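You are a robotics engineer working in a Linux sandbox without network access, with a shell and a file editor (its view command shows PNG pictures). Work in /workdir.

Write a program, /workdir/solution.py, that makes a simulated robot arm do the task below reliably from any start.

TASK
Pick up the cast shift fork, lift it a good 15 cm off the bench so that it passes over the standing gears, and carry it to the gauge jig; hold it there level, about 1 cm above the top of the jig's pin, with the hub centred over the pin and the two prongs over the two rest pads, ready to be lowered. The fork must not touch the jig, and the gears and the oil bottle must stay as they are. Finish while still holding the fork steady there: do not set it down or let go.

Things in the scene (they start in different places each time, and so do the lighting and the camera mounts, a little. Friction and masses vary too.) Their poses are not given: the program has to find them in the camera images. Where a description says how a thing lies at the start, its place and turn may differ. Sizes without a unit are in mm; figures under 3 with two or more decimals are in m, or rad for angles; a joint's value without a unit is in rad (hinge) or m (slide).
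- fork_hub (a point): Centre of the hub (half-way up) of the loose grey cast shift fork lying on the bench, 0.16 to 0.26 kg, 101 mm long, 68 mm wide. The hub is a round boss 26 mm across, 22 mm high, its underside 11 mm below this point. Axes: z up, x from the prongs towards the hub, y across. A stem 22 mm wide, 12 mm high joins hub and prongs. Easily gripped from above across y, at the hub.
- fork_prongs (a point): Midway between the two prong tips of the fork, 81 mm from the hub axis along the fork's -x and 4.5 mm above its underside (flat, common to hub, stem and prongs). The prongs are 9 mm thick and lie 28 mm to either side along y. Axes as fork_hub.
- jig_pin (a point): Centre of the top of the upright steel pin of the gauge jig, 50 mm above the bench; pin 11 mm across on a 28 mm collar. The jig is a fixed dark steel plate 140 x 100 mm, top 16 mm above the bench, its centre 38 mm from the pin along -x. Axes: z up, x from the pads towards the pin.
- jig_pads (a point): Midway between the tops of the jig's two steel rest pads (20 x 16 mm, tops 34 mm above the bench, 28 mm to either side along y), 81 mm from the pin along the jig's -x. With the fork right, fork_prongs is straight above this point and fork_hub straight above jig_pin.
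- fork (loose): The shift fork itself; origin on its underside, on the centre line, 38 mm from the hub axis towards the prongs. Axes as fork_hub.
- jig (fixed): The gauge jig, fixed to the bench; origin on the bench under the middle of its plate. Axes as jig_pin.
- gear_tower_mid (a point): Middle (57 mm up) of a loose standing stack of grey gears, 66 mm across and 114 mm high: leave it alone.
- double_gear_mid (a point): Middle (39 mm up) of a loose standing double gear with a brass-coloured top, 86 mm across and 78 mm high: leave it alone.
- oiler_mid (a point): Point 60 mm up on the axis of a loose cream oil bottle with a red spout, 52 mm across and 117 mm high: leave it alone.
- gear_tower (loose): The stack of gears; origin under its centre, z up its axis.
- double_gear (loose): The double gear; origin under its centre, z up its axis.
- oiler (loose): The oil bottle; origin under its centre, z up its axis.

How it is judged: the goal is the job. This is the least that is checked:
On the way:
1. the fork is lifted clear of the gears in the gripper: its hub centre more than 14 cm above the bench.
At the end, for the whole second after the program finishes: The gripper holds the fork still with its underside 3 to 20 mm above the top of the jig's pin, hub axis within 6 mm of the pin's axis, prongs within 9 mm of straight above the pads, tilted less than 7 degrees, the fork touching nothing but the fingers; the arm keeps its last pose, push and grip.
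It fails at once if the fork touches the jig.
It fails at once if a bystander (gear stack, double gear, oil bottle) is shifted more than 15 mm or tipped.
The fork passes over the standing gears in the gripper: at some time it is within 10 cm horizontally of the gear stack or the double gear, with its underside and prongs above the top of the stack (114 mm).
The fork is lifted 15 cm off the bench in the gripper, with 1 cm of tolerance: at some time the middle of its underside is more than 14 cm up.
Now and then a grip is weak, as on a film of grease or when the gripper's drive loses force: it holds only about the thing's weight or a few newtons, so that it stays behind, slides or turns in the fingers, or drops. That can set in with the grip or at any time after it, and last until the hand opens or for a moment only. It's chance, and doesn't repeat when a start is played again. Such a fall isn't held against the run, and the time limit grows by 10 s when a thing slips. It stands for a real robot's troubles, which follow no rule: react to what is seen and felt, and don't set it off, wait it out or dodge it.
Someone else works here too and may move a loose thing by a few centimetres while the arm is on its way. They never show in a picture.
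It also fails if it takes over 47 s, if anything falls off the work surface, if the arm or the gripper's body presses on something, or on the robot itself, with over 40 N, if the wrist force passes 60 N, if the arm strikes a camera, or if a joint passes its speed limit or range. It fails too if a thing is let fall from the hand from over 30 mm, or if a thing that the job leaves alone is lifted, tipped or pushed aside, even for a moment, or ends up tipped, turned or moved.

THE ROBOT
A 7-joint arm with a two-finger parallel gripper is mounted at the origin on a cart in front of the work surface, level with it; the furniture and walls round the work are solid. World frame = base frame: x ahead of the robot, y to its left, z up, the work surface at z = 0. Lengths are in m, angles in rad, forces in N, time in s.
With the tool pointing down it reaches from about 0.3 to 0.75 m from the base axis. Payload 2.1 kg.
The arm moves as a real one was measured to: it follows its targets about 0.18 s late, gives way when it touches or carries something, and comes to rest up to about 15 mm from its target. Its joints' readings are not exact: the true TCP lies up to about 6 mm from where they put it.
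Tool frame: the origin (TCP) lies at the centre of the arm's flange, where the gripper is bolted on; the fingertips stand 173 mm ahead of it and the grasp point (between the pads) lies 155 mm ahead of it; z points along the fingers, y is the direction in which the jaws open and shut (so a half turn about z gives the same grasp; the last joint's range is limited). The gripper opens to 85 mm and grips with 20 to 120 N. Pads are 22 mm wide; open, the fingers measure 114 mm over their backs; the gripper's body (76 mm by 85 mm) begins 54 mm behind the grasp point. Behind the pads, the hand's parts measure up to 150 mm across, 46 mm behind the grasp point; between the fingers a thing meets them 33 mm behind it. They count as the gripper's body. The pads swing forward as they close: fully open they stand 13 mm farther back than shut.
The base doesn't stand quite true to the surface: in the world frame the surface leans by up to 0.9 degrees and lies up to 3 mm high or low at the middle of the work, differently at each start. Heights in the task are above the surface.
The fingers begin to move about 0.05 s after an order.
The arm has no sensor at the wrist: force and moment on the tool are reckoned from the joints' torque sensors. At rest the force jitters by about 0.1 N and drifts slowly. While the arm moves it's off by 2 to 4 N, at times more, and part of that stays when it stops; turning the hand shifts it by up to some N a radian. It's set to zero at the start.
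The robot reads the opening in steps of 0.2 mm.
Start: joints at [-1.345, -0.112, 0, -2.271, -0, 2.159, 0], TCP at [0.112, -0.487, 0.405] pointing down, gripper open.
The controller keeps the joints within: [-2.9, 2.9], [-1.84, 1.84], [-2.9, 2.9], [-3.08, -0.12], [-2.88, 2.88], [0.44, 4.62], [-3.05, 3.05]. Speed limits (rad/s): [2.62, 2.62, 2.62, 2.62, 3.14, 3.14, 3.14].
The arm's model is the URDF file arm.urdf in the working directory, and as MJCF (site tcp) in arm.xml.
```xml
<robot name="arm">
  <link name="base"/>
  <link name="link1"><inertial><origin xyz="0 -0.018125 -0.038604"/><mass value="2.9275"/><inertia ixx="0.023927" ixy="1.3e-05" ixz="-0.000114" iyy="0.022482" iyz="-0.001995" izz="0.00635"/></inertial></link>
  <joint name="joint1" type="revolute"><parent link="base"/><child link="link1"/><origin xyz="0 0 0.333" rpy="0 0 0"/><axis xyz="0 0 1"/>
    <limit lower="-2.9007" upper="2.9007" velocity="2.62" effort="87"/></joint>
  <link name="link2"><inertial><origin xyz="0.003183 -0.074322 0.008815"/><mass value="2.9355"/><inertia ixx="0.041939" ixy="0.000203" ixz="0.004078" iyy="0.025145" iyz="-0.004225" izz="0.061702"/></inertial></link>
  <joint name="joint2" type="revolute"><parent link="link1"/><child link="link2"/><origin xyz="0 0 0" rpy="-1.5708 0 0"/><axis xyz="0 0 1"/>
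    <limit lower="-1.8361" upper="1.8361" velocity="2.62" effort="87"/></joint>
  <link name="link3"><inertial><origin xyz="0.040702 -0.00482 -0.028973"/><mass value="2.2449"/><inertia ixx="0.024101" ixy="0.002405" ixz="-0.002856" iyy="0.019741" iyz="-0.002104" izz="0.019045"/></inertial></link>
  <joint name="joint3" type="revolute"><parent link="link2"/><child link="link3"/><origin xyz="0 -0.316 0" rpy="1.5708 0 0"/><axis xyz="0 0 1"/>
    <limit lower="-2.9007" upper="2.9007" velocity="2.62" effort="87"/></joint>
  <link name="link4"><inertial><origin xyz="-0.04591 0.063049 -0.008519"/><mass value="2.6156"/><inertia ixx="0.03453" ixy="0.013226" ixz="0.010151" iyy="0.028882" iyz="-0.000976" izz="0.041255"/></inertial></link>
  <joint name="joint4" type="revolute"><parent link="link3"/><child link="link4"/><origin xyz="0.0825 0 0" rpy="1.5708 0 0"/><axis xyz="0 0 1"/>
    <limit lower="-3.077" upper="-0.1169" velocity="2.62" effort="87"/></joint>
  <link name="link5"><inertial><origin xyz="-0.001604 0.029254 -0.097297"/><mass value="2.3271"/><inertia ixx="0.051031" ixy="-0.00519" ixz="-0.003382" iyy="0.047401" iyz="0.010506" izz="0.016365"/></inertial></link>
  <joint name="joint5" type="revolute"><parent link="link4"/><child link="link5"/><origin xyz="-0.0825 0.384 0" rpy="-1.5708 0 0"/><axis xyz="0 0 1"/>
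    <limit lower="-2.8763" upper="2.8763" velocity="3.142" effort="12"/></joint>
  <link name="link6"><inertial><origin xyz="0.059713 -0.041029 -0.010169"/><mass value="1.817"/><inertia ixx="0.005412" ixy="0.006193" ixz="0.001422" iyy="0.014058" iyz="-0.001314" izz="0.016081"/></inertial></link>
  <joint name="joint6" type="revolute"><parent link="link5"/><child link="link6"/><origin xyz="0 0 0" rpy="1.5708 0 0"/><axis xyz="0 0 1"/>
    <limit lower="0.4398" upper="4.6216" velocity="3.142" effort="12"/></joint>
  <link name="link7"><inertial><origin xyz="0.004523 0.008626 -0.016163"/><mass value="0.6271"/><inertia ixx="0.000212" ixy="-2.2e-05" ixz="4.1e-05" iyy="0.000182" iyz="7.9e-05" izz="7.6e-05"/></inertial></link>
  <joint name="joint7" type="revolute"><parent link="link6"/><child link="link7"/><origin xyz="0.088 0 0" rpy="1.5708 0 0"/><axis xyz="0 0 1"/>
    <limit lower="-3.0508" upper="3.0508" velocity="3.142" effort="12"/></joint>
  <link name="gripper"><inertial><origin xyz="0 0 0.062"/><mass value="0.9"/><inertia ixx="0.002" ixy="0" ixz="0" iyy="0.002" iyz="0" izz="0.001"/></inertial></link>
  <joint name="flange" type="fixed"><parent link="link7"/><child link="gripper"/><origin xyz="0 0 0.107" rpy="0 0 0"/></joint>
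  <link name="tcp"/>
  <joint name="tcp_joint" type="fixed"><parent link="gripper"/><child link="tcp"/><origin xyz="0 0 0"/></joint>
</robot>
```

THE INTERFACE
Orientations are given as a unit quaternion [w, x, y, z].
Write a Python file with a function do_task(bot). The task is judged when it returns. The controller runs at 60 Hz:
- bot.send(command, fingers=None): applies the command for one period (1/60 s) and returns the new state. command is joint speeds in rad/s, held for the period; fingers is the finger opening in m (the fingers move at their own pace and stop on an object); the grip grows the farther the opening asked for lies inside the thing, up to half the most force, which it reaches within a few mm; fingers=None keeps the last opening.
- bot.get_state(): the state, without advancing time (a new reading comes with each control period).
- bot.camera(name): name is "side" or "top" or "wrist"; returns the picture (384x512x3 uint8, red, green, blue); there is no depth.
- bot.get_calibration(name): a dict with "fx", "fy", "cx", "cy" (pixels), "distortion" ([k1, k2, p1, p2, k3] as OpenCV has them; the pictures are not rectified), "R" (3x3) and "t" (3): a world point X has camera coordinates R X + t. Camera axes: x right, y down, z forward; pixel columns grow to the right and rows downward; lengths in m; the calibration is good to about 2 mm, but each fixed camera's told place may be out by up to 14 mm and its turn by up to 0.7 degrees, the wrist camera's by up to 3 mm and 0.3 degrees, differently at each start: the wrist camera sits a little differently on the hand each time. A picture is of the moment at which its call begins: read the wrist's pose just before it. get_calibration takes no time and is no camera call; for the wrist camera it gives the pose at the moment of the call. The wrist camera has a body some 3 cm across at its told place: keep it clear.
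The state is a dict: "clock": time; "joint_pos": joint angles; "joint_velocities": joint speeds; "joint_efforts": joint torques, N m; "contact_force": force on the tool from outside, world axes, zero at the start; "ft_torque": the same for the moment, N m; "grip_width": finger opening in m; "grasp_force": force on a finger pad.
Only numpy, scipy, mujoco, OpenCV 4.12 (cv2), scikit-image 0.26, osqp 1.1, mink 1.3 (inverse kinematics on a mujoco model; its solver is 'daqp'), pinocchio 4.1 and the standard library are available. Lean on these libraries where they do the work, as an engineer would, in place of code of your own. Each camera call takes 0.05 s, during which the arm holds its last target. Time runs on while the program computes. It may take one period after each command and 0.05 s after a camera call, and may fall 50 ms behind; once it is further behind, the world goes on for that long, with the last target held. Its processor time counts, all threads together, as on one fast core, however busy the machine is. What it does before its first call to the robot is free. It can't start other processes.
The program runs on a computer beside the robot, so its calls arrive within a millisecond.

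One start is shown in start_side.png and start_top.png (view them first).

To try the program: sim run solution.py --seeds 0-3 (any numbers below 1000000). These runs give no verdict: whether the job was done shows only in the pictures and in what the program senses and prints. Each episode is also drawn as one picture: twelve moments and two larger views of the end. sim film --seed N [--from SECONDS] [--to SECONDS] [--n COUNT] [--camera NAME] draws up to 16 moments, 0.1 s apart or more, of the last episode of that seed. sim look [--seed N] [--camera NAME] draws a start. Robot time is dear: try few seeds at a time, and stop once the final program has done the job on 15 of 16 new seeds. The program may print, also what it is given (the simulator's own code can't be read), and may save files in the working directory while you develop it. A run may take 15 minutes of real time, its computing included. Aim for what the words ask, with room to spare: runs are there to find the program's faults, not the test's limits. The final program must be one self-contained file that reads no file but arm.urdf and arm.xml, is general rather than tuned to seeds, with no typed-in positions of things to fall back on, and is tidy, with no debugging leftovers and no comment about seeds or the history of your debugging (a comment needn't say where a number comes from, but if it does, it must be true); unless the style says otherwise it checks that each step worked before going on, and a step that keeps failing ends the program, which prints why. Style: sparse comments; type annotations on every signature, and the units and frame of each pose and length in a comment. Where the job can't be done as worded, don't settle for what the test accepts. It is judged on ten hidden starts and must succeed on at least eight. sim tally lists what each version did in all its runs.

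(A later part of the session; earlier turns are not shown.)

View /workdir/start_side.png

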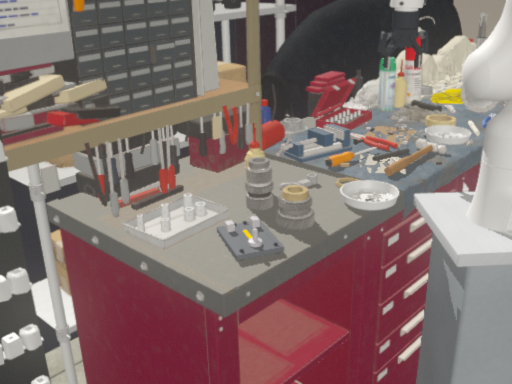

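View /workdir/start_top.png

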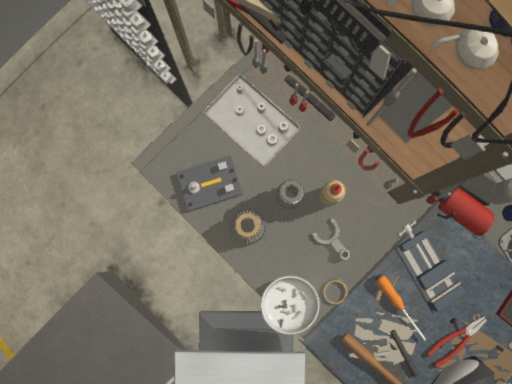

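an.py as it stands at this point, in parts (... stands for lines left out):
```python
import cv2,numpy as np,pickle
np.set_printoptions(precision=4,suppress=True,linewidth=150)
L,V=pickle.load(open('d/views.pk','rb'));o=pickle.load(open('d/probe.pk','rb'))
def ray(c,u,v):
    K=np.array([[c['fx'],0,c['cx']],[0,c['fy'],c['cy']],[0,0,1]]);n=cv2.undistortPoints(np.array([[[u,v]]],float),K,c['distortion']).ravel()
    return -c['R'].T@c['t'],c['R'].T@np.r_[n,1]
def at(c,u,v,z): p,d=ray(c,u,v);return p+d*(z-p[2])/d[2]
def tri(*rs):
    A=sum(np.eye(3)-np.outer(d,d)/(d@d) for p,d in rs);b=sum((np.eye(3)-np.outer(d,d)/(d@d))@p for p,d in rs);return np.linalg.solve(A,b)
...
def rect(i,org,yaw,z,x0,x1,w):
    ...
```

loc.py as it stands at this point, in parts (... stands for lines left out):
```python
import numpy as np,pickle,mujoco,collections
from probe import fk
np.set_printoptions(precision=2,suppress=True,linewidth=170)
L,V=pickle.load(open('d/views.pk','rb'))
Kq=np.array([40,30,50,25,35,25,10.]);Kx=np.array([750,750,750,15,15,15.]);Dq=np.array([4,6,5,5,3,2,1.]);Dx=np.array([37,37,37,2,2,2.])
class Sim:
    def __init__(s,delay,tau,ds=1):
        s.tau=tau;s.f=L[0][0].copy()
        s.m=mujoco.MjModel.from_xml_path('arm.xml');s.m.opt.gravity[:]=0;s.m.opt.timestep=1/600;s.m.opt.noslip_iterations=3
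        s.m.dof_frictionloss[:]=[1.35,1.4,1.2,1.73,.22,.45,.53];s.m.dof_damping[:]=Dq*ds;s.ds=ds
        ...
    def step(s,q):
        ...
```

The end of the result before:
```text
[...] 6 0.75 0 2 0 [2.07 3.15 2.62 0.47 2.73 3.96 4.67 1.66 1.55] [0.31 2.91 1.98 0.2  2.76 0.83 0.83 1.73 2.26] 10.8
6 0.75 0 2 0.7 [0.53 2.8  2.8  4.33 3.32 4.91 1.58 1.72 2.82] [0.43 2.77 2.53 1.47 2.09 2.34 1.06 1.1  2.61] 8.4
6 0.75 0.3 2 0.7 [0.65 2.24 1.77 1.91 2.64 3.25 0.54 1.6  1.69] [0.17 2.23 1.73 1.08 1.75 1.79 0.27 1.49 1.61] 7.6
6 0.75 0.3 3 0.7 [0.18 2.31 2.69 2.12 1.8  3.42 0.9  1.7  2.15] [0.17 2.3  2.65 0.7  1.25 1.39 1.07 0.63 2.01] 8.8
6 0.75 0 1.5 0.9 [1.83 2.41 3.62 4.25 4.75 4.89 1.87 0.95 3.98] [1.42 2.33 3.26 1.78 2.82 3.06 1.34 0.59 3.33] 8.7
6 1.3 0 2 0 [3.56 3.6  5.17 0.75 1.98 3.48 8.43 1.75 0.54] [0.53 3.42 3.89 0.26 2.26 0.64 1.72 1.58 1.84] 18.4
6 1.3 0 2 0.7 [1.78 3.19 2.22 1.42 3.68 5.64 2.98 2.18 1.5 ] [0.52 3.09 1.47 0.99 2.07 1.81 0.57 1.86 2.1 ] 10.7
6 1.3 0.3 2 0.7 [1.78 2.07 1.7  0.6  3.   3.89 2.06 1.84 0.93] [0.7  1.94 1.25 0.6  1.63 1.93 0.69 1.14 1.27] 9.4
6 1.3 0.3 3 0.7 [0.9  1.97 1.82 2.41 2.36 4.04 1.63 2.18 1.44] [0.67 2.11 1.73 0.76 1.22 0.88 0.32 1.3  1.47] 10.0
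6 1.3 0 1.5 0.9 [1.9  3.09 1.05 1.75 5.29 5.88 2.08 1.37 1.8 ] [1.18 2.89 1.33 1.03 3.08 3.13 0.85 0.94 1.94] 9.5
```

```bash
cd /workdir; cat > solution.py <<'E'
"""Carry the shift fork over the gears and hold it level above the gauge jig.

Units are m, rad, s and N unless marked. A pose is a 4x4 matrix. Frames:
world = robot base; tool = flange, z along the fingers, y along the jaws' travel;
fork = underside on the hub axis; jig = bench on the pin axis; bystander = bench on its axis.
"""
from collections import deque
from dataclasses import dataclass
from itertools import product
from typing import Any, Optional, Sequence

import cv2
import mujoco
import numpy as np
from scipy.interpolate import CubicSpline, PchipInterpolator
from scipy.spatial.transform import Rotation

Array = np.ndarray
cv2.setNumThreads(1)

DT = 1 / 60
ATTEMPTS = 4
OPENING = 0.044  # m between the pads on the approach
PINCH = np.array([0.0, 0.0, 0.165])  # m, tool frame: where the fork is held
TIP_GAP = 0.002  # m, fingertips above the bench at the grip
HOVER = 0.035  # m, world z above the grip pose
SURVEY_HEIGHT = 0.49  # m, world z of the flange
CARRY_HEIGHT = 0.185  # m, fork underside above the bench; also clears the oil spout
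HOLD_HEIGHT = 0.050 + 0.0105  # m, jig frame: fork underside over the pin's top
PRONGS = np.array([-0.081, 0.0, 0.0])  # m, fork frame
BENCH_MIDDLE, BENCH_REACH = (0.53, 0.0), (0.22, 0.32)  # m, world xy: the area searched
SHELF_NORMAL, SHELF_OFFSET = np.array([0.727, -0.686, 0.0]), 0.615  # m, world: keep-out plane
# Upright cylinders (radius, height), m, bystander frame.
BYSTANDERS = {"gear stack": [(0.033, 0.114)], "double gear": [(0.043, 0.078)],
              "oil bottle": [(0.026, 0.117), (0.008, 0.175)]}


class Fault(Exception):
    """A step did not work."""


# ---------------------------------------------------------------- geometry

def pose(xyz: Sequence[float] = (0, 0, 0), rotvec: Sequence[float] = (0, 0, 0)) -> Array:
    # xyz (m) and rotvec (rad) in the parent frame.
    result = np.eye(4)
    result[:3, :3], result[:3, 3] = Rotation.from_rotvec(rotvec).as_matrix(), xyz
    return result


def apply(frame: Array, points: Array) -> Array:
    # Points (m) from the frame into its parent.
    return points @ frame[:3, :3].T + frame[:3, 3]


def yaw_of(frame: Array) -> float:
    # Heading (rad) of a world pose.
    return float(np.arctan2(frame[1, 0], frame[0, 0]))


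def tilt_of(frame: Array) -> float:
    # Lean (rad) of a world pose's z axis.
    return float(np.arccos(np.clip(frame[2, 2], -1, 1)))


def levelled(frame: Array) -> Array:
    # World pose (m) without its lean.
    return pose(frame[:3, 3], (0, 0, yaw_of(frame)))


def raised(frame: Array, height: float) -> Array:
    # World pose moved by height (m) along world z.
    return pose((0, 0, height)) @ frame


def turn_between(a: Array, b: Array) -> Array:
    # Rotation vector (rad) from pose a to pose b, in their parent frame.
    return Rotation.from_matrix(b[:3, :3] @ a[:3, :3].T).as_rotvec()


def near(a: Array, b: Array, distance: float, angle: float) -> bool:
    # Poses in a common frame; distance in m, angle in rad.
    return bool(np.linalg.norm(a[:3, 3] - b[:3, 3]) < distance and np.linalg.norm(turn_between(a, b)) < angle)


def wrap(angle: float) -> float:
    return (angle + np.pi) % (2 * np.pi) - np.pi


def tip_reach(width: float) -> float:
    # Tool z (m) of the fingertips at an opening (m): the pads swing on links.
    return 0.1158 + float(np.sqrt(0.0575 ** 2 - (width / 2 - 0.0057) ** 2))


def finger_boxes(width: float) -> list[Array]:
    # Boxes as x, y and z ranges (m, tool frame) at an opening (m).
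    tip, half = tip_reach(width), width / 2
    one_side = [[(-0.011, 0.011), (half, half + 0.0145), (tip - 0.04, tip)],
                [(-0.014, 0.014), (half, half + 0.033), (tip - 0.058, tip - 0.033)],
                [(-0.020, 0.020), (half - 0.005, half + 0.015), (0.07, tip - 0.038)],
                [(-0.014, 0.014), (0.03, max(0.062, half + 0.033)), (0.095, 0.12)],
                [(-0.014, 0.014), (0.03, 0.069), (0.06, 0.095)]]
    return [np.array(box) * [[1], [side], [1]] for box in one_side for side in (1, -1)]


def box_points(box: Array, count: int) -> Array:
    # A grid of points (m) in the box's frame.
    return np.array(list(product(*(np.linspace(low, high, count) for low, high in box))))


# Points (m, tool frame) on the fingers, gripper body, camera, wrist and the wrist's lug.
HAND = np.vstack([box_points(np.array(box), 5) for box in finger_boxes(OPENING) + [
    [(-0.038, 0.038), (-0.043, 0.043), (0.0, 0.101)],
    [(-0.100, -0.064), (-0.034, 0.002), (0.012, 0.050)],
    [(-0.045, 0.045), (-0.045, 0.045), (-0.16, 0.0)],
    [(0.02, 0.065), (0.02, 0.065), (-0.055, 0.0)]]])


def shelf_gap(tool: Array) -> float:
    # Room (m) between the hand at a world pose and the shelf.
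    return SHELF_OFFSET - float((apply(tool, HAND) @ SHELF_NORMAL).max())


def hand_gap(tool: Array, scene: dict[str, Array]) -> float:
    # Least room (m) round the hand; tool and scene are world poses.
    points, gaps = apply(tool, HAND), [shelf_gap(tool)]
    for name, cylinders in BYSTANDERS.items():
        local = points - scene[name][:3, 3]
        for radius, height in cylinders:
            gaps.append(np.maximum(np.hypot(local[:, 0], local[:, 1]) - radius, local[:, 2] - height).min())
    return float(min(gaps))


# ---------------------------------------------------------------- vision

# An outline has one row per edge point: place (m, the thing's frame), unit normal
# towards the side that is brighter in its channel, and channel.
GREY, YELLOW, RED, BLUE = range(4)
CHANNELS = np.array([[1 / 3, 1 / 3, 1 / 3], [0.5, 0.5, -1], [1, -1, 0], [-1.5, 0, 1.5]], np.float32)
EDGE_STEP = 0.002  # m along an outline


def arc(x: float, y: float, z: float, radius: float, inside: int, channel: int = GREY, span: float = np.pi) -> Array:
    # Lengths in m, the thing's frame; inside is +1 if brighter within, -1 if darker.
    count = int(2 * span * radius / EDGE_STEP)
    angles = span * ((np.arange(count) + 0.5) * 2 / count - 1)
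    outward = np.c_[np.cos(angles), np.sin(angles), np.zeros(count)]
    return np.c_[(x, y, z) + radius * outward, -inside * outward, np.full(count, channel)]


def line(a: Sequence[float], b: Sequence[float], z: float, channel: int = GREY) -> Array:
    # From a to b at height z (m, the thing's frame), brighter on the left.
    run = np.subtract(b, a)
    length = np.linalg.norm(run)
    count = int(length / EDGE_STEP)
    places = a + np.outer((np.arange(count) + 0.5) / count, run)
    return np.c_[places, np.tile([z, -run[1] / length, run[0] / length, 0, channel], (count, 1))]


def rectangle(x: float, y: float, z: float, half_x: float, half_y: float, channel: int = GREY) -> Array:
    # Lengths in m, the thing's frame; brighter within.
    corners = [(x + i * half_x, y + j * half_y) for i, j in ((1, 1), (-1, 1), (-1, -1), (1, -1))]
    return np.vstack([line(corners[k - 1], corners[k], z, channel) for k in range(4)])


OUTLINES = {
    "fork": np.vstack([
        arc(0, 0, 0.022, 0.013, 1), arc(0, 0, 0.022, 0.0077, -1),
        arc(-0.075, 0, 0.009, 0.0243, -1, span=2.0),
        [edge for edge in arc(-0.075, 0, 0.009, 0.0337, 1, span=2.0) if abs(edge[1]) > 0.012],
        line((-0.013, 0.0105), (-0.039, 0.0105), 0.012), line((-0.039, -0.0105), (-0.013, -0.0105), 0.012),
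        line((-0.0888, 0.0307), (-0.0849, 0.0222), 0.009), line((-0.0849, -0.0222), (-0.0888, -0.0307), 0.009)]),
    "jig": np.vstack([
        rectangle(-0.038, 0, 0.016, 0.070, 0.050, BLUE)[::2], rectangle(-0.043, 0, 0.0165, 0.025, 0.004, YELLOW),
        arc(0, 0, 0.021, 0.0138, 1),
        *(rectangle(-0.081, 0.028 * side, 0.034, 0.010, 0.008) for side in (1, -1)),
        *(arc(x, y * side, 0.017, 0.0046, -1) for x, y in ((0.021, 0.036), (-0.100, 0.012)) for side in (1, -1))]),
    "oil bottle": np.vstack([arc(0, 0, 0.110, 0.014, 1, RED), arc(0, 0, 0.080, 0.026, 1, YELLOW)]),
    "double gear": np.vstack([arc(0, 0, 0.078, 0.027, 1, YELLOW), arc(0, 0, 0.078, 0.016, -1)]),
    "gear stack": np.vstack([arc(0, 0, 0.114, 0.025, 1), arc(0, 0, 0.114, 0.0148, -1)]),
}
# Boxes (m, fork frame) that cover the fork.
FORK_BOXES = [np.array([(-0.013, 0.013), (-0.013, 0.013), (0, 0.022)]),
              np.array([(-0.045, 0.0), (-0.011, 0.011), (0, 0.012)]),
              *(np.array([(x - 0.005, x + 0.005), (y - 0.005, y + 0.005), (0, 0.009)])
                for x, y in arc(-0.075, 0, 0, 0.029, 1, span=1.9)[::2, :2])]


def sample(image: Array, pixels: Array) -> Array:
    return cv2.remap(image, pixels.astype(np.float32), None, cv2.INTER_LINEAR)


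class View:
    """One calibrated picture, kept as log colour channels so that shade barely changes edges."""

    def __init__(self, bot: Any, camera: str) -> None:
        self.lens = bot.get_calibration(camera)
        self.eye = -self.lens["R"].T @ self.lens["t"]  # m, world
        logs = cv2.log(bot.camera(camera).astype(np.float32) + 12)
        self.channels = cv2.transform(cv2.GaussianBlur(logs, (0, 0), 0.7), CHANNELS)
        self.visible = np.zeros(logs.shape[:2], np.float32)
        self.visible[2:-2, 2:-2] = 1

    def project(self, points: Array) -> Array:
        # World points (m) to pixels.
        lens = self.lens
        local = points @ lens["R"].T + lens["t"]
        x, y = np.moveaxis(np.clip(local[..., :2] / np.maximum(local[..., 2:], 0.005), -1.5, 1.5), -1, 0)
        k1, k2, p1, p2, k3 = lens["distortion"]
        r2 = x * x + y * y
        scale = 1 + r2 * (k1 + r2 * (k2 + r2 * k3)) + 2 * (p1 * y + p2 * x)
        return np.stack([lens["fx"] * (x * scale + p2 * r2) + lens["cx"],
                         lens["fy"] * (y * scale + p1 * r2) + lens["cy"]], axis=-1)

    def hide(self, frame: Array, boxes: list[Array]) -> None:
        # Ignore what lies behind boxes (m) given in a frame with this world pose.
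        for box in boxes:
            hull = cv2.convexHull(self.project(apply(frame, box_points(box, 2))).round().astype(np.int32))
            cv2.fillConvexPoly(self.visible, hull, 0)
            cv2.polylines(self.visible, [hull], True, 0, 5)

    def locate(self, name: str, guess: Array, reach: Sequence[float], yaws: Sequence[float],
               taken: Sequence[Array] = ()) -> tuple[Array, float]:
        """Match edge directions on a plan view; returns the world pose and a score up to 1."""
        # guess and taken are world positions (m); reach is the half size of the search (m, world xy).
        outline, cell = OUTLINES[name], 0.002
        height = guess[2] + outline[:, 2].mean()
        rim = int(np.linalg.norm(outline[:, :2], axis=1).max() / cell) + 8
        axes = [guess[k] + cell * np.arange(-int(reach[k] / cell) - rim, int(reach[k] / cell) + rim + 1) for k in (0, 1)]
        grid = np.stack(np.meshgrid(*axes, [height], indexing="ij"), axis=-1)[:, :, 0]
        pixels = self.project(grid)
        plan = cv2.GaussianBlur(sample(self.channels, pixels), (0, 0), 0.7)
        slopes = np.ascontiguousarray(np.moveaxis(np.gradient(plan, axis=(0, 1)), -1, 0))
        slopes *= sample(self.visible, pixels) / np.sqrt((slopes ** 2).sum(1, keepdims=True) + 0.03 ** 2)
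        places = grid[rim:-rim, rim:-rim]
        rows, columns = places.shape[:2]
        free = np.ones((rows, columns), bool)
        for other in taken:
            free &= np.linalg.norm(places[..., :2] - other[:2], axis=-1) > 0.04
        best = (pose(guess), 0.0)
        for yaw in yaws:
            frame = pose(guess, (0, 0, yaw))
            rays = apply(frame, outline[:, :3]) - self.eye
            flat = self.eye + rays * (height - self.eye[2]) / rays[:, 2:]
            cells = np.clip(np.rint((flat - guess)[:, :2] / cell).astype(int) + rim, 0, 2 * rim)
            normals = outline[:, 3:5] @ frame[:2, :2].T
            score = np.zeros((rows, columns), np.float32)
            for (i, j), (nx, ny), channel in zip(cells, normals.tolist(), outline[:, 6].astype(int)):
                window = slopes[channel, :, i:i + rows, j:j + columns]
                score += cv2.addWeighted(window[0], nx, window[1], ny, 0)
            _, peak, _, (j, i) = cv2.minMaxLoc(score * free / len(outline))
            if peak > best[1]:
                best = (pose(places[i, j], (0, 0, yaw)), peak)
        return best

    def refine(self, name: str, guess: Array, spread: Sequence[float],
               ranges: Sequence[int] = (7, 4, 3, 2)) -> tuple[Array, float]:
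        """Fit the outline to the edges; returns the world pose and the share of it that fits."""
        # guess is a world pose, spread its uncertainty (m, rad; the thing's frame); ranges are in pixels.
        outline = OUTLINES[name]
        points, channel, index = outline[:, :3], outline[:, 6].astype(int), np.arange(len(outline))
        tangents = np.cross(outline[:, 3:6], (0, 0, 1))

        def drawn(change: Array, places: Array = points) -> Array:
            # Pixels of places (m, the thing's frame) after a change (m, rad) of the guess.
            return self.project(apply(guess @ pose(change[:3], change[3:]), places))

        change = np.zeros(6)
        for span in ranges:
            start = drawn(change)
            along = drawn(change, points + 1e-4 * tangents) - start
            along /= np.linalg.norm(along, axis=1, keepdims=True) + 1e-9
            across = along[:, ::-1] * (1, -1)
            steps = np.arange(-span - 1, span + 1.1, 0.25)
            probes = start[:, None] + steps[:, None] * across[:, None]
            profile = np.mean([sample(self.channels, probes + k * along[:, None])[index, :, channel] for k in (-1, 0, 1)], axis=0)
            # Edges are placed on linear brightness: the logarithm would pull them to the dark side.
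            profile = np.where(channel[:, None] == GREY, np.exp(profile - profile.max(1, keepdims=True)), profile)
            rise = (profile[:, 8:] - profile[:, :-8]) * sample(self.visible, probes)[:, 4:-4]
            pick = (rise * np.exp(-0.5 * (steps[4:-4] / span) ** 2)).argmax(1)
            edges = probes[index, pick + 4]
            seen = sample(self.visible, start[None])[0] > 0.99
            found = seen & (rise[index, pick] > 0.04)
            for _ in range(3):
                now = drawn(change)
                miss = ((edges - now) * across).sum(1)
                jacobian = np.stack([((drawn(change + step) - now) * across).sum(1) for step in np.eye(6) * 1e-5], 1) / 1e-5
                weighted = jacobian.T * found / (1 + (miss / (0.35 * span)) ** 2) ** 2
                prior = np.diag(1 / np.square(spread))
                change += np.linalg.solve(weighted @ jacobian + prior, weighted @ miss - prior @ change)
        support = (found & (np.abs(miss) < 1.2)).sum() / max(seen.sum(), 0.35 * len(outline))
        return guess @ pose(change[:3], change[3:]), float(support)


# Uncertainty of a guess (m, rad; the thing's frame).
ON_BENCH = (0.01, 0.01, 0.005, 0.008, 0.008, 0.1)
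IN_HAND = (0.004, 0.004, 0.004, 0.01, 0.06, 0.04)
ANY_YAW = np.radians(np.arange(0, 360, 6))
MIN_SCORE, MIN_SUPPORT = 0.35, 0.55


def survey_bench(bot: Any) -> dict[str, Array]:
    # Rough world poses (m) of all things, from the top camera.
    view, scene = View(bot, "top"), {}
    for name in OUTLINES:
        taken = [frame[:3, 3] for frame in scene.values()]
        yaws = [0.0] if name in BYSTANDERS else ANY_YAW
        scene[name], score = view.locate(name, np.r_[BENCH_MIDDLE, 0], BENCH_REACH, yaws, taken)
        if score < MIN_SCORE:
            raise Fault(f"the top camera does not show the {name}")
    return scene


def find(view: View, name: str, guess: Array, turn: float) -> Array:
    # World pose (m) of the fork or jig on the bench, within turn (rad) of the guessed world pose.
    yaws = yaw_of(guess) + np.arange(-turn, turn + 0.01, 0.06)
    rough, _ = view.locate(name, guess[:3, 3], (0.08, 0.08), yaws)
    fitted, support = view.refine(name, rough, ON_BENCH)
    if support < MIN_SUPPORT:
        raise Fault(f"the wrist camera does not show the {name}")
    return levelled(fitted)


# ---------------------------------------------------------------- arm

class Arm:
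    """Smooth tool motion, with joint friction compensated and force and grip watched."""

    LOWER = np.array([-2.9, -1.83, -2.9, -3.07, -2.87, 0.44, -3.05]) + 0.02
    UPPER = np.array([2.9, 1.83, 2.9, -0.12, 2.87, 4.62, 3.05]) - 0.02
    WRIST_TURN = 2.96
    MAX_SPEED = np.array([2.62, 2.62, 2.62, 2.62, 3.14, 3.14, 3.14])
    JOINT_STIFFNESS = np.diag([40.0, 30, 50, 25, 35, 25, 10])  # N m / rad
    TOOL_STIFFNESS = np.diag([750.0, 750, 750, 15, 15, 15])  # N / m, N m / rad
    FRICTION = 0.7 * np.array([1.35, 1.4, 1.2, 1.73, 0.22, 0.45, 0.53])  # N m, the part fed forward
    LAG = np.array([0.075] * 6 + [0.14])  # s, after a dead time of seven periods

    def __init__(self, bot: Any) -> None:
        self.model = mujoco.MjModel.from_xml_path("arm.xml")
        self.data = mujoco.MjData(self.model)
        self.bot, self.state = bot, bot.get_state()
        self.reference = np.array(self.state["joint_pos"])
        self.target, self.expected = self.reference.copy(), self.reference.copy()
        self.history = deque([self.reference] * 19, maxlen=19)
        self.integral, self.direction = np.zeros(7), np.zeros(7)
        self.force = np.zeros(3)  # N, world, smoothed
        self.fingers = 0.085  # m, opening asked for
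        self.holding = False

    def kinematics(self, joints: Array) -> tuple[Array, Array]:
        # World pose (m) and Jacobian of the tool.
        self.data.qpos[:] = joints
        mujoco.mj_kinematics(self.model, self.data)
        mujoco.mj_comPos(self.model, self.data)
        tool, jacobian, site = np.eye(4), np.zeros((6, 7)), self.data.site("tcp")
        tool[:3, :3], tool[:3, 3] = site.xmat.reshape(3, 3), site.xpos
        mujoco.mj_jacSite(self.model, self.data, jacobian[:3], jacobian[3:], site.id)
        return tool, jacobian

    def tool(self) -> Array:
        # Measured world pose (m).
        return self.kinematics(self.state["joint_pos"])[0]

    def goal(self) -> Array:
        # Commanded world pose (m).
        return self.kinematics(self.reference)[0]

    def solve(self, goal: Array, joints: Array) -> Array:
        # Joints for a world pose (m); the elbow swings out only to keep the last joint in range.
        for _ in range(30):
            tool, jacobian = self.kinematics(joints)
            error = np.r_[goal[:3, 3] - tool[:3, 3], turn_between(tool, goal)]
            step = np.linalg.lstsq(jacobian, error, rcond=None)[0]
            swing = np.linalg.svd(jacobian)[2][-1]
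            wanted = joints + step
            wanted -= swing * wanted[2] * swing[2] / (swing[2] ** 2 + 1e-3)
            excess = wanted[6] - np.clip(wanted[6], -self.WRIST_TURN, self.WRIST_TURN)
            wanted -= swing * excess * swing[6] / (swing[6] ** 2 + 1e-5)
            size = np.abs(wanted - joints).max()
            joints = joints + (wanted - joints) / max(1.0, size / 0.2)
            if size < 1e-3 and np.all((joints > self.LOWER) & (joints < self.UPPER)):
                return joints
        raise Fault("a pose is out of the arm's reach")

    def step(self, reference: Array) -> None:
        self.direction = np.clip(self.direction + (reference - self.reference) / 0.001, -1, 1)
        self.reference = reference
        self.history.append(reference)
        self.expected += (self.history[-7] - self.expected) * DT / (self.LAG + DT)
        error = self.expected - self.state["joint_pos"]
        self.integral += 2.5 * DT * error / (1 + (np.abs(reference - self.history[0]).max() / 0.03) ** 2)
        self.integral = np.clip(self.integral, -0.05, 0.05)
        jacobian = self.kinematics(reference)[1]
        stiffness = self.JOINT_STIFFNESS + jacobian.T @ self.TOOL_STIFFNESS @ jacobian
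        target = reference + 0.3 * error + self.integral + np.linalg.solve(stiffness, self.FRICTION * self.direction)
        speed = (np.clip(target, self.LOWER, self.UPPER) - self.target) / DT
        speed = np.clip(speed, -0.8 * self.MAX_SPEED, 0.8 * self.MAX_SPEED)
        self.target += speed * DT
        self.state = self.bot.send(speed, self.fingers)
        self.force += 0.25 * (self.state["contact_force"] - self.force)
        if self.holding and self.state["grip_width"] < 0.016:
            self.holding = False
            raise Fault("the fork slipped out of the fingers")

    def wait(self, seconds: float) -> None:
        for _ in range(round(seconds / DT)):
            self.step(self.reference)

    def settle(self, tolerance: float) -> None:
        # Wait, a second at most, until the pinch point is within tolerance (m, world) of its goal.
        self.wait(0.3)
        for _ in range(42):
            if np.linalg.norm(apply(self.tool(), PINCH) - apply(self.goal(), PINCH)) < tolerance:
                return
            self.step(self.reference)

    def follow(self, path: list[Array], speed: float) -> None:
        # path holds world poses (m) of the tool; speed is its peak in m/s.
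        joints = [self.reference]
        for tool in path[1:]:
            joints.append(self.solve(tool, joints[-1]))
        travel = np.linalg.norm(np.diff([tool[:3, 3] for tool in path], axis=0), axis=1) / speed
        turning = np.abs(np.diff(joints, axis=0) / (0.68 * self.MAX_SPEED)).max(1)
        times = np.r_[0, np.cumsum(np.maximum(travel, turning) + 1e-6)]
        curve = PchipInterpolator(times / times[-1], joints)
        pace = np.convolve(np.ones(int(times[-1] / DT) + 1), np.hanning(30))
        start_force = self.force.copy()
        for share in np.cumsum(pace) / pace.sum():
            self.step(curve(share))
            if self.force[2] - start_force[2] > 12 or np.linalg.norm(self.force) > max(28, np.linalg.norm(start_force) + 10):
                self.reference = np.array(self.state["joint_pos"])
                raise Fault("the hand met something")

    def route(self, goal: Array, turn: float, via: Optional[Array] = None) -> list[Array]:
        # World poses (m) up to goal, turning by turn (rad) about world z; the pinch point passes via (m, world).
        start = self.goal()
        places, knots = [apply(start, PINCH), apply(goal, PINCH)], [0.0, 1.0]
        if via is not None:
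            before, after = np.linalg.norm(places - via, axis=1)
            places.insert(1, via)
            knots.insert(1, np.clip(before / (before + after), 0.25, 0.75))
        curve, lean = CubicSpline(knots, places), turn_between(start, pose(rotvec=(0, 0, -turn)) @ goal)
        count = 4 + int(np.linalg.norm(np.diff(places, axis=0), axis=1).sum() / 0.03 + abs(turn) / 0.15)
        path = []
        for share in np.linspace(0, 1, count):
            tool = pose(rotvec=(0, 0, share * turn)) @ pose(rotvec=share * lean) @ start
            tool[:3, 3] = curve(share) - tool[:3, :3] @ PINCH
            path.append(tool)
        return path

    def move(self, goal: Array, speed: float) -> None:
        # Straight to a world pose (m), at up to speed (m/s).
        self.follow(self.route(goal, wrap(yaw_of(goal) - yaw_of(self.goal()))), speed)

    def transit(self, goal: Array, speed: float, via: Optional[Array] = None) -> None:
        # To a world pose (m) by way of via (m, world), turning the way the wrist allows and bowing away from the shelf.
        start = self.goal()
        bearing = np.arctan2(goal[1, 3], goal[0, 3])
        turn = wrap(yaw_of(goal) - yaw_of(start))
        wrist = np.arctan2(start[1, 3], start[0, 3]) - self.reference[6]
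        wrist += wrap(yaw_of(start) - wrist) + turn - bearing
        if abs(wrist) > np.pi + 0.04:
            turn += wrap(wrist) - wrist
        path = self.route(goal, turn, via)
        gaps = np.array([shelf_gap(tool) for tool in path])
        arch = np.sin(np.linspace(0, np.pi, len(path)))
        depth = max(0.0, ((min(0.005, gaps[0] - 0.005, gaps[-1] - 0.005) - gaps[1:-1]) / arch[1:-1]).max())
        self.follow([pose(-depth * share * SHELF_NORMAL) @ tool for share, tool in zip(arch, path)], speed)

    def touch_down(self, depth: float) -> Array:
        # Creep down by up to depth (m, world z); returns the world pose at which the fingertips meet the bench.
        start, forces = self.goal(), []
        for drop in np.arange(0, depth, 0.015 * DT):
            self.step(self.solve(raised(start, -drop), self.reference))
            forces.append(self.force[2])
            if len(forces) > 20 and forces[-1] - np.median(forces[10:]) > 3.0:
                return raised(start, self.tool()[2, 3] - start[2, 3])
        raise Fault("the fingertips did not find the bench")

    def set_fingers(self, width: float) -> None:
        # Ask for an opening (m) and wait until the fingers have stopped.
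        self.fingers = width
        self.wait(0.15)
        for _ in range(15):
            before = self.state["grip_width"]
            self.wait(0.1)
            if abs(self.state["grip_width"] - before) < 0.0003:
                return

    def look(self) -> View:
        view = View(self.bot, "wrist")
        view.hide(self.tool(), finger_boxes(self.state["grip_width"]))
        return view


# ---------------------------------------------------------------- task

def grip_pose(along: float, pitch: float) -> Array:
    # Tool pose in the fork frame for a grip at x = along (m), the hand leaning by pitch (rad) towards +x.
    height = TIP_GAP + 0.011 * abs(np.sin(pitch))
    tips = pose((along + (height - 0.009) * np.tan(pitch), 0, height), (0, pitch, 0))
    return tips @ pose((0, 0, tip_reach(0.022)), (np.pi, 0, 0))


def choose_grip(scene: dict[str, Array]) -> Array:
    """Grip the stem upright, close to the centre of mass, unless a neighbour calls for a lean or for the hub."""
    # scene holds world poses; the result is the tool pose in the fork frame (m).
    options = [(-0.026, pitch, 0.0) for pitch in np.radians([0, 10, -10, 18, -18])]
    options += [(0.0, pitch, 0.004) for pitch in np.radians([0, 10, -10, 20, -20, 30, -30])]
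    ranked = []
    for along, pitch, penalty in options:
        grip = grip_pose(along, pitch)
        gap = min(hand_gap(fork @ grip, scene) for fork in (scene["fork"], raised(scene["jig"], HOLD_HEIGHT)))
        ranked.append((min(gap, 0.014) - 0.012 * abs(pitch) - penalty + 2 * min(gap - 0.004, 0), gap, grip))
    _, gap, grip = ranked[int(np.argmax([merit for merit, _, _ in ranked]))]
    if gap < 0:
        raise Fault("there is no room for the hand beside the fork")
    return grip


class Job:
    def __init__(self, bot: Any) -> None:
        self.arm = Arm(bot)
        self.home = self.arm.goal()  # world pose (m), clear of the top camera's view of the work
        self.scene: dict[str, Array] = {}  # world poses (m) of the things on the bench
        self.in_hand = np.eye(4)  # fork pose (m) in the tool frame, as last seen
        self.as_gripped = np.eye(4)  # the same when the fingers closed

    def rise(self) -> None:
        height = CARRY_HEIGHT + 0.005 - apply(self.arm.goal(), PINCH)[2]  # m, world z
        if height > 0.01:
            self.arm.move(raised(self.arm.goal(), height), 0.35)

    def update_scene(self) -> None:
        self.arm.settle(0.004)
        view = self.arm.look()
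        self.scene["fork"] = find(view, "fork", self.scene["fork"], 0.9)
        for name in BYSTANDERS:
            guess = np.r_[self.scene[name][:2, 3], self.scene["fork"][2, 3]]  # m, world
            taken = [frame[:3, 3] for other, frame in self.scene.items() if other != name]
            found, score = view.locate(name, guess, (0.06, 0.06), [0.0], taken)
            if score > 0.5:
                self.scene[name] = found

    def approach(self) -> Array:
        # Bring the open fingers just above the fork; returns the tool pose (m) for the grip, fork frame.
        arm, scene = self.arm, self.scene
        lookout = scene["fork"] @ grip_pose(-0.026, 0.0)  # world pose (m)
        lookout[2, 3] = SURVEY_HEIGHT
        wrist = wrap(yaw_of(lookout) - np.arctan2(lookout[1, 3], lookout[0, 3]))
        lookout = lookout @ pose(rotvec=(0, 0, wrist - np.clip(wrist, -2.75, 2.75)))
        arm.fingers = 0.085
        arm.transit(pose(min(0.0, shelf_gap(lookout) - 0.025) * SHELF_NORMAL) @ lookout, 0.6)
        self.update_scene()
        for _ in range(4):
            grip = choose_grip(scene)
            arm.transit(raised(scene["fork"] @ grip, CARRY_HEIGHT), 0.35)
            planned = scene["fork"]
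            self.update_scene()
            if not near(planned, scene["fork"], 0.01, 0.1) or hand_gap(scene["fork"] @ grip, scene) < 0:
                continue
            arm.fingers = OPENING
            arm.move(raised(scene["fork"] @ grip, HOVER), 0.2)
            arm.settle(0.002)
            planned = scene["fork"]
            scene["fork"] = find(arm.look(), "fork", planned, 0.6)
            if near(planned, scene["fork"], 0.008, 0.08):
                return grip
            self.rise()
        raise Fault("the fork keeps moving")

    def grasp(self, grip: Array) -> None:
        # grip is the tool pose (m) in the fork frame.
        arm, fork = self.arm, self.scene["fork"]
        arm.move(raised(fork @ grip, 0.007), 0.08)
        arm.settle(0.001)
        seen, support = arm.look().refine("fork", fork, ON_BENCH)
        if support < MIN_SUPPORT or not near(seen, fork, 0.005, 0.08):
            raise Fault("the fork is not between the fingers")
        contact = arm.touch_down(0.028)
        if contact[2, 3] - (fork @ grip)[2, 3] > 0.004:
            raise Fault("the fingertips stopped above the bench")
        arm.move(raised(contact, TIP_GAP + tip_reach(0.022) - tip_reach(OPENING)), 0.05)
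        arm.set_fingers(0.0)
        if not 0.018 < arm.state["grip_width"] < 0.03:
            raise Fault("the fingers did not close on the fork")
        arm.holding = True
        self.in_hand = np.linalg.inv(arm.tool()) @ seen
        self.track_fork()
        self.as_gripped = self.in_hand

    def track_fork(self) -> View:
        # Measure the fork in the hand; returns the picture with the fork masked out.
        view, tool = self.arm.look(), self.arm.tool()
        fork, support = view.refine("fork", tool @ self.in_hand, IN_HAND, (10, 6, 4, 3, 2))
        if support < 0.7:
            for pitch in (0.15, -0.15, 0.35, -0.35):
                turned = pose(PINCH, (0, pitch, 0)) @ pose(-PINCH) @ self.in_hand
                other, fit = view.refine("fork", tool @ turned, IN_HAND, (16, 10, 6, 3, 2))
                if fit > support:
                    fork, support = other, fit
        if support < MIN_SUPPORT:
            raise Fault("the fork is not seen in the fingers")
        self.in_hand = np.linalg.inv(tool) @ fork
        view.hide(fork, FORK_BOXES)
        return view

    def check_grip(self) -> View:
        view = self.track_fork()
        if not near(self.in_hand, self.as_gripped, 0.006, 0.15):
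            raise Fault("the fork has moved in the fingers")
        return view

    def lift(self) -> None:
        arm, start = self.arm, self.arm.goal()
        arm.move(raised(start, 0.015), 0.08)
        arm.wait(0.25)
        self.check_grip()
        arm.move(raised(start, CARRY_HEIGHT), 0.25)
        arm.wait(0.2)
        self.check_grip()
        if (arm.tool() @ self.in_hand)[2, 3] - self.scene["fork"][2, 3] < 0.16:
            raise Fault("the fork is not high enough to pass the gears")

    def tool_over_jig(self, height: float) -> Array:
        # World pose (m) of the tool that holds the fork level at height (m, jig frame).
        return raised(self.scene["jig"], height) @ np.linalg.inv(self.in_hand)

    def carry(self) -> None:
        goal = self.tool_over_jig(CARRY_HEIGHT)
        ends = np.array([apply(self.arm.goal(), PINCH), apply(goal, PINCH)])  # m, world
        gears = [np.r_[self.scene[name][:2, 3], ends[:, 2].mean()] for name in ("gear stack", "double gear")]
        costs = [np.linalg.norm(ends - gear, axis=1).sum() + 10 * max(0, gear @ SHELF_NORMAL + 0.12 - SHELF_OFFSET)
                 for gear in gears]
        self.arm.transit(goal, 0.3, gears[int(np.argmin(costs))])
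        self.arm.settle(0.003)
        self.scene["jig"] = find(self.check_grip(), "jig", self.scene["jig"], 0.18)

    def sight_jig(self) -> Array:
        # Fork pose (m) in the jig frame, both from one picture so that calibration errors cancel.
        jig, support = self.check_grip().refine("jig", self.scene["jig"], ON_BENCH)
        if support < MIN_SUPPORT or not near(jig, self.scene["jig"], 0.008, 0.06):
            raise Fault("the jig is not seen under the fork")
        self.scene["jig"] = levelled(jig)
        return np.linalg.inv(jig) @ self.arm.tool() @ self.in_hand

    def present(self) -> None:
        arm = self.arm
        arm.move(self.tool_over_jig(HOLD_HEIGHT + 0.035), 0.2)
        arm.settle(0.002)
        self.sight_jig()
        for _ in range(5):
            arm.move(self.tool_over_jig(HOLD_HEIGHT), 0.06)
            arm.settle(0.0008)
            before = self.sight_jig()
            arm.wait(0.4)
            fork = self.sight_jig()
            hub_error = np.linalg.norm(fork[:3, 3] - (0, 0, HOLD_HEIGHT))  # m, jig frame
            prong_error = np.linalg.norm((apply(fork, PRONGS) - PRONGS)[:2])  # m, jig frame
            if hub_error < 0.0025 and prong_error < 0.003 and tilt_of(fork) < 0.06 and near(before, fork, 0.0012, 0.02):
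                print(f"Holding the fork over the jig: hub {hub_error * 1000:.1f} mm and prongs "
                      f"{prong_error * 1000:.1f} mm from their places, tilt {np.degrees(tilt_of(fork)):.1f} degrees.")
                return
        raise Fault("the fork does not come to rest over the jig")

    def put_back(self) -> None:
        # Return a badly held fork to where it lay, lowering it until the bench takes it.
        arm = self.arm
        place = self.scene["fork"] @ np.linalg.inv(self.as_gripped)  # world pose (m) of the tool
        if np.linalg.norm((arm.goal() - place)[:2, 3]) > 0.02:
            self.rise()
            arm.transit(raised(place, CARRY_HEIGHT), 0.3)
        arm.move(raised(place, min(0.03, arm.goal()[2, 3] - place[2, 3])), 0.15)
        arm.touch_down(0.05)

    def recover(self) -> None:
        arm = self.arm
        if arm.holding:
            try:
                self.put_back()
            except Fault as fault:
                print(f"While putting the fork back, {fault}.")
        arm.holding = False
        arm.set_fingers(OPENING)
        self.rise()
        arm.transit(self.home, 0.6)

    def attempt(self) -> None:
        self.scene = survey_bench(self.arm.bot)
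        self.grasp(self.approach())
        self.lift()
        self.carry()
        self.present()


def do_task(bot: Any) -> None:
    job = Job(bot)
    for number in range(ATTEMPTS):
        try:
            if number:
                job.recover()
            job.attempt()
            return
        except Fault as fault:
            print(f"Attempt {number + 1} failed at {job.arm.state['clock']:.1f} s: {fault}.")
    print("Giving up: the job is not done.")
E
cat > off.py <<'E'
import solution as S,numpy as np,cv2,pickle,time
np.set_printoptions(precision=4,suppress=True,linewidth=170)
o=pickle.load(open('d/probe.pk','rb'));L,V=pickle.load(open('d/views.pk','rb'))
class B:
    def __init__(s,c,im):s.c,s.im=c,im
    def get_calibration(s,n):return s.c
    def camera(s,n):return s.im
    def get_state(s):return o['s']
if __name__=='__main__':
  T=[];orig=S.View.locate;sc=[]
  def loc(*a,**k):
    r=orig(*a,**k);sc.append(round(r[1],2));return r
  S.View.locate=loc;S.MIN_SCORE=0;SC={}
  for s in range(1,31):
    im=cv2.imread(f'd/top_{s}.png');b=B(o['top'][0],im[...,::-1].copy());t=time.time();sc.clear();scene=S.survey_bench(b);t=time.time()-t;v=S.View(b,'top');SC[s]=scene
    for n in S.BYSTANDERS: v.locate(n,np.r_[S.BENCH_MIDDLE,0],S.BENCH_REACH,[0],[f[:3,3] for f in scene.values()])
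    try:g=S.choose_grip(scene);g=(S.apply(g,S.PINCH)[0].round(3),np.degrees(np.arcsin(-g[0,2])).round(),round(S.hand_gap(scene['fork']@g,scene),3),round(S.hand_gap(S.raised(scene['jig'],.06)@g,scene),3))
    except S.Fault:g=None
    print(s,sc,round(t,2),np.array(g),round(S.wrap(S.yaw_of(scene['fork'])-np.arctan2(*scene['fork'][1::-1,3])),2))
    for k,(n,f) in enumerate(scene.items()):
        for p in v.project(S.apply(f,S.OUTLINES[n][::2,:3])).round().astype(int):im[p[1],p[0]]=[(0,0,255),(0,255,0),(255,0,0),(255,0,255),(255,255,0)][k]
    T.append(im[80:320,120:420])
  pickle.dump(SC,open('d/sc.pk','wb'))
  cv2.imwrite('m2.png',np.vstack([np.hstack(T[i:i+6]) for i in range(0,30,6)]))
  for i,(c,im,p,R) in enumerate(V):
    v=S.View(B(c,im),'w');T=np.eye(4);T[:3,:3]=R;T[:3,3]=p;v.hide(T,S.finger_boxes(.055));n='fork' if i<7 else 'jig';sc.clear();t=time.time()
    g=SC[1][n];r,_=v.locate(n,g[:3,3],(.08,.08),S.yaw_of(g)+np.arange(-.9,.9,.06));t1=time.time();f,su=v.refine(n,r,S.ON_BENCH)
    print(i,n,f[:3,3],round(S.yaw_of(f),3),round(S.tilt_of(f),3),round(su,2),round(t1-t,2),round(time.time()-t1,3),[v.locate(n,SC[1][n][:3,3],(.06,.06),[0])[0][:2,3] for n in S.BYSTANDERS],sc)
E
python3 off.py
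```

View /workdir/m2.png

```text
1 [0.87, 0.87, 0.88, 0.92, 0.92, 0.52, 0.34, 0.51] 1.11 [-0.026 -0.     0.023  0.045] 0.64
2 [0.87, 0.88, 0.74, 0.93, 0.93, 0.51, 0.34, 0.48] 1.09 [-0.026 -0.     0.012  0.017] -0.77
3 [0.9, 0.83, 0.8, 0.93, 0.94, 0.5, 0.34, 0.4] 1.13 [-0.026 -0.     0.008  0.042] -2.58
4 [0.87, 0.88, 0.86, 0.91, 0.94, 0.51, 0.37, 0.37] 1.11 [-0.026 -0.     0.083  0.043] -2.09
5 [0.88, 0.76, 0.77, 0.94, 0.92, 0.5, 0.41, 0.37] 1.06 [-0.026 -0.     0.047  0.075] -0.11
6 [0.84, 0.85, 0.73, 0.93, 0.94, 0.48, 0.33, 0.39] 1.04 [-0.026 -0.     0.035  0.019] 0.76
7 [0.84, 0.9, 0.81, 0.92, 0.94, 0.5, 0.35, 0.49] 1.05 [ -0.027 -10.      0.016   0.076] 0.86
8 [0.9, 0.8, 0.75, 0.92, 0.88, 0.51, 0.4, 0.35] 1.01 [-0.026 -0.     0.098  0.049] 1.1
9 [0.8, 0.85, 0.85, 0.94, 0.95, 0.51, 0.38, 0.38] 1.02 [-0.025 18.     0.008  0.037] 3.09
10 [0.86, 0.81, 0.76, 0.94, 0.92, 0.49, 0.35, 0.47] 1.04 None 0.5
11 [0.89, 0.85, 0.74, 0.91, 0.77, 0.51, 0.34, 0.4] 1.05 [-0.026 -0.     0.13   0.036] 0.64
12 [0.86, 0.81, 0.75, 0.94, 0.94, 0.5, 0.34, 0.38] 1.08 [ -0.027 -10.      0.033   0.058] 0.03
13 [0.89, 0.82, 0.74, 0.93, 0.83, 0.5, 0.31, 0.37] 1.06 [-0.026 -0.     0.008  0.103] -1.16
14 [0.87, 0.88, 0.8, 0.91, 0.94, 0.52, 0.35, 0.41] 1.07 [-0.026 -0.     0.012  0.04 ] 1.45
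15 [0.83, 0.83, 0.92, 0.91, 0.89, 0.48, 0.36, 0.34] 1.1 [-0.026 -0.     0.047  0.031] -2.59
16 [0.86, 0.84, 0.73, 0.93, 0.92, 0.51, 0.35, 0.37] 1.05 [ -0.027 -18.      0.006   0.041] -3.1
17 [0.89, 0.87, 0.74, 0.92, 0.93, 0.5, 0.35, 0.4] 1.03 [-0.026 -0.     0.05   0.028] 0.41
18 [0.86, 0.85, 0.74, 0.93, 0.92, 0.51, 0.36, 0.4] 1.05 [-0.025 18.     0.018  0.046] -1.26
19 [0.91, 0.79, 0.77, 0.94, 0.95, 0.49, 0.35, 0.38] 1.09 [-0.025 18.     0.015  0.123] -2.14
20 [0.82, 0.81, 0.77, 0.93, 0.92, 0.4, 0.35, 0.38] 1.09 [-0.026 -0.     0.025  0.048] -2.98
21 [0.86, 0.83, 0.8, 0.94, 0.92, 0.49, 0.34, 0.38] 1.14 [-0.026 -0.     0.033  0.027] 2.81
22 [0.79, 0.87, 0.73, 0.94, 0.93, 0.49, 0.35, 0.37] 1.12 [-0.026 -0.     0.02   0.029] -2.98
23 [0.82, 0.84, 0.69, 0.94, 0.89, 0.48, 0.34, 0.4] 1.06 [-0.026 -0.     0.126  0.015] -2.9
24 [0.86, 0.88, 0.89, 0.92, 0.96, 0.5, 0.33, 0.37] 1.04 [ -0.027 -18.      0.007   0.072] 0.59
25 [0.88, 0.84, 0.76, 0.93, 0.92, 0.5, 0.33, 0.37] 1.02 [-0.026 -0.     0.03   0.021] -0.75
26 [0.83, 0.84, 0.78, 0.93, 0.94, 0.51, 0.33, 0.38] 1.05 [-0.026 -0.     0.047  0.017] -2.57
27 [0.92, 0.76, 0.75, 0.95, 0.86, 0.5, 0.36, 0.4] 1.09 [-0.026 -0.     0.025  0.09 ] -1.22
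28 [0.88, 0.87, 0.83, 0.93, 0.95, 0.53, 0.35, 0.39] 1.09 [ -0.027 -10.      0.009   0.007] -2.17
29 [0.86, 0.84, 0.78, 0.93, 0.9, 0.52, 0.36, 0.39] 1.1 [-0.026 -0.     0.045  0.013] 0.61
30 [0.86, 0.77, 0.78, 0.94, 0.9, 0.5, 0.32, 0.37] 1.11 [ -0.027 -10.      0.009   0.015] -0.76
0 fork [ 0.555  -0.2071  0.0068] 0.313 0.005 1.0 0.04 0.01 [array([0.464, 0.   ]), array([ 0.396, -0.12 ]), array([ 0.484, -0.088])] [0.67, 0.03, 0.48, 0.15]
1 fork [ 0.5553 -0.2062  0.0009] 0.317 0.003 0.98 0.04 0.01 [array([0.524, 0.048]), array([ 0.422, -0.13 ]), array([ 0.482, -0.104])] [0.81, 0.0, 0.24, 0.07]
2 fork [ 0.5524 -0.2097  0.0103] 0.249 0.004 0.43 0.04 0.009 [array([0.524, 0.048]), array([ 0.424, -0.144]), array([ 0.534, -0.048])] [0.56, 0.0, 0.1, 0.0]
3 fork [ 0.5528 -0.2036  0.0193] 0.304 0.001 0.21 0.04 0.01 [array([0.524, 0.048]), array([ 0.394, -0.084]), array([ 0.534, -0.048])] [0.78, 0.0, 0.0, 0.0]
4 fork [ 0.5512 -0.2043  0.023 ] 0.19 0.001 0.38 0.04 0.009 [array([0.524, 0.048]), array([ 0.45 , -0.122]), array([ 0.508, -0.092])] [0.56, 0.0, 0.1, 0.1]
5 fork [ 0.5507 -0.2068  0.0048] 0.318 0.006 0.99 0.04 0.009 [array([0.524, 0.048]), array([ 0.422, -0.102]), array([ 0.518, -0.078])] [0.76, 0.0, 0.4, 0.42]
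6 fork [ 0.5516 -0.1997  0.01  ] 0.318 0.01 0.98 0.04 0.009 [array([0.506, 0.046]), array([ 0.434, -0.06 ]), array([ 0.522, -0.024])] [0.59, 0.38, 0.23, 0.27]
7 jig [0.6034 0.1579 0.0509] 2.065 0.004 0.31 0.06 0.013 [array([0.544, 0.056]), array([ 0.454, -0.084]), array([ 0.56 , -0.056])] [0.56, 0.23, 0.29, 0.31]
8 jig [0.6169 0.1755 0.0229] 2.055 0.002 0.27 0.07 0.012 [array([0.584, 0.08 ]), array([ 0.394, -0.084]), array([ 0.534, -0.048])] [0.59, 0.29, 0.0, 0.0]
9 jig [0.6143 0.1695 0.0413] 2.058 0.001 0.1 0.06 0.014 [array([0.524, 0.048]), array([ 0.394, -0.084]), array([ 0.534, -0.048])] [0.48, 0.0, 0.0, 0.0]
10 jig [0.6051 0.1744 0.048 ] 2.069 0.0 0.18 0.06 0.014 [array([0.55 , 0.108]), array([ 0.394, -0.084]), array([ 0.534, -0.048])] [0.49, 0.05, 0.0, 0.0]
```

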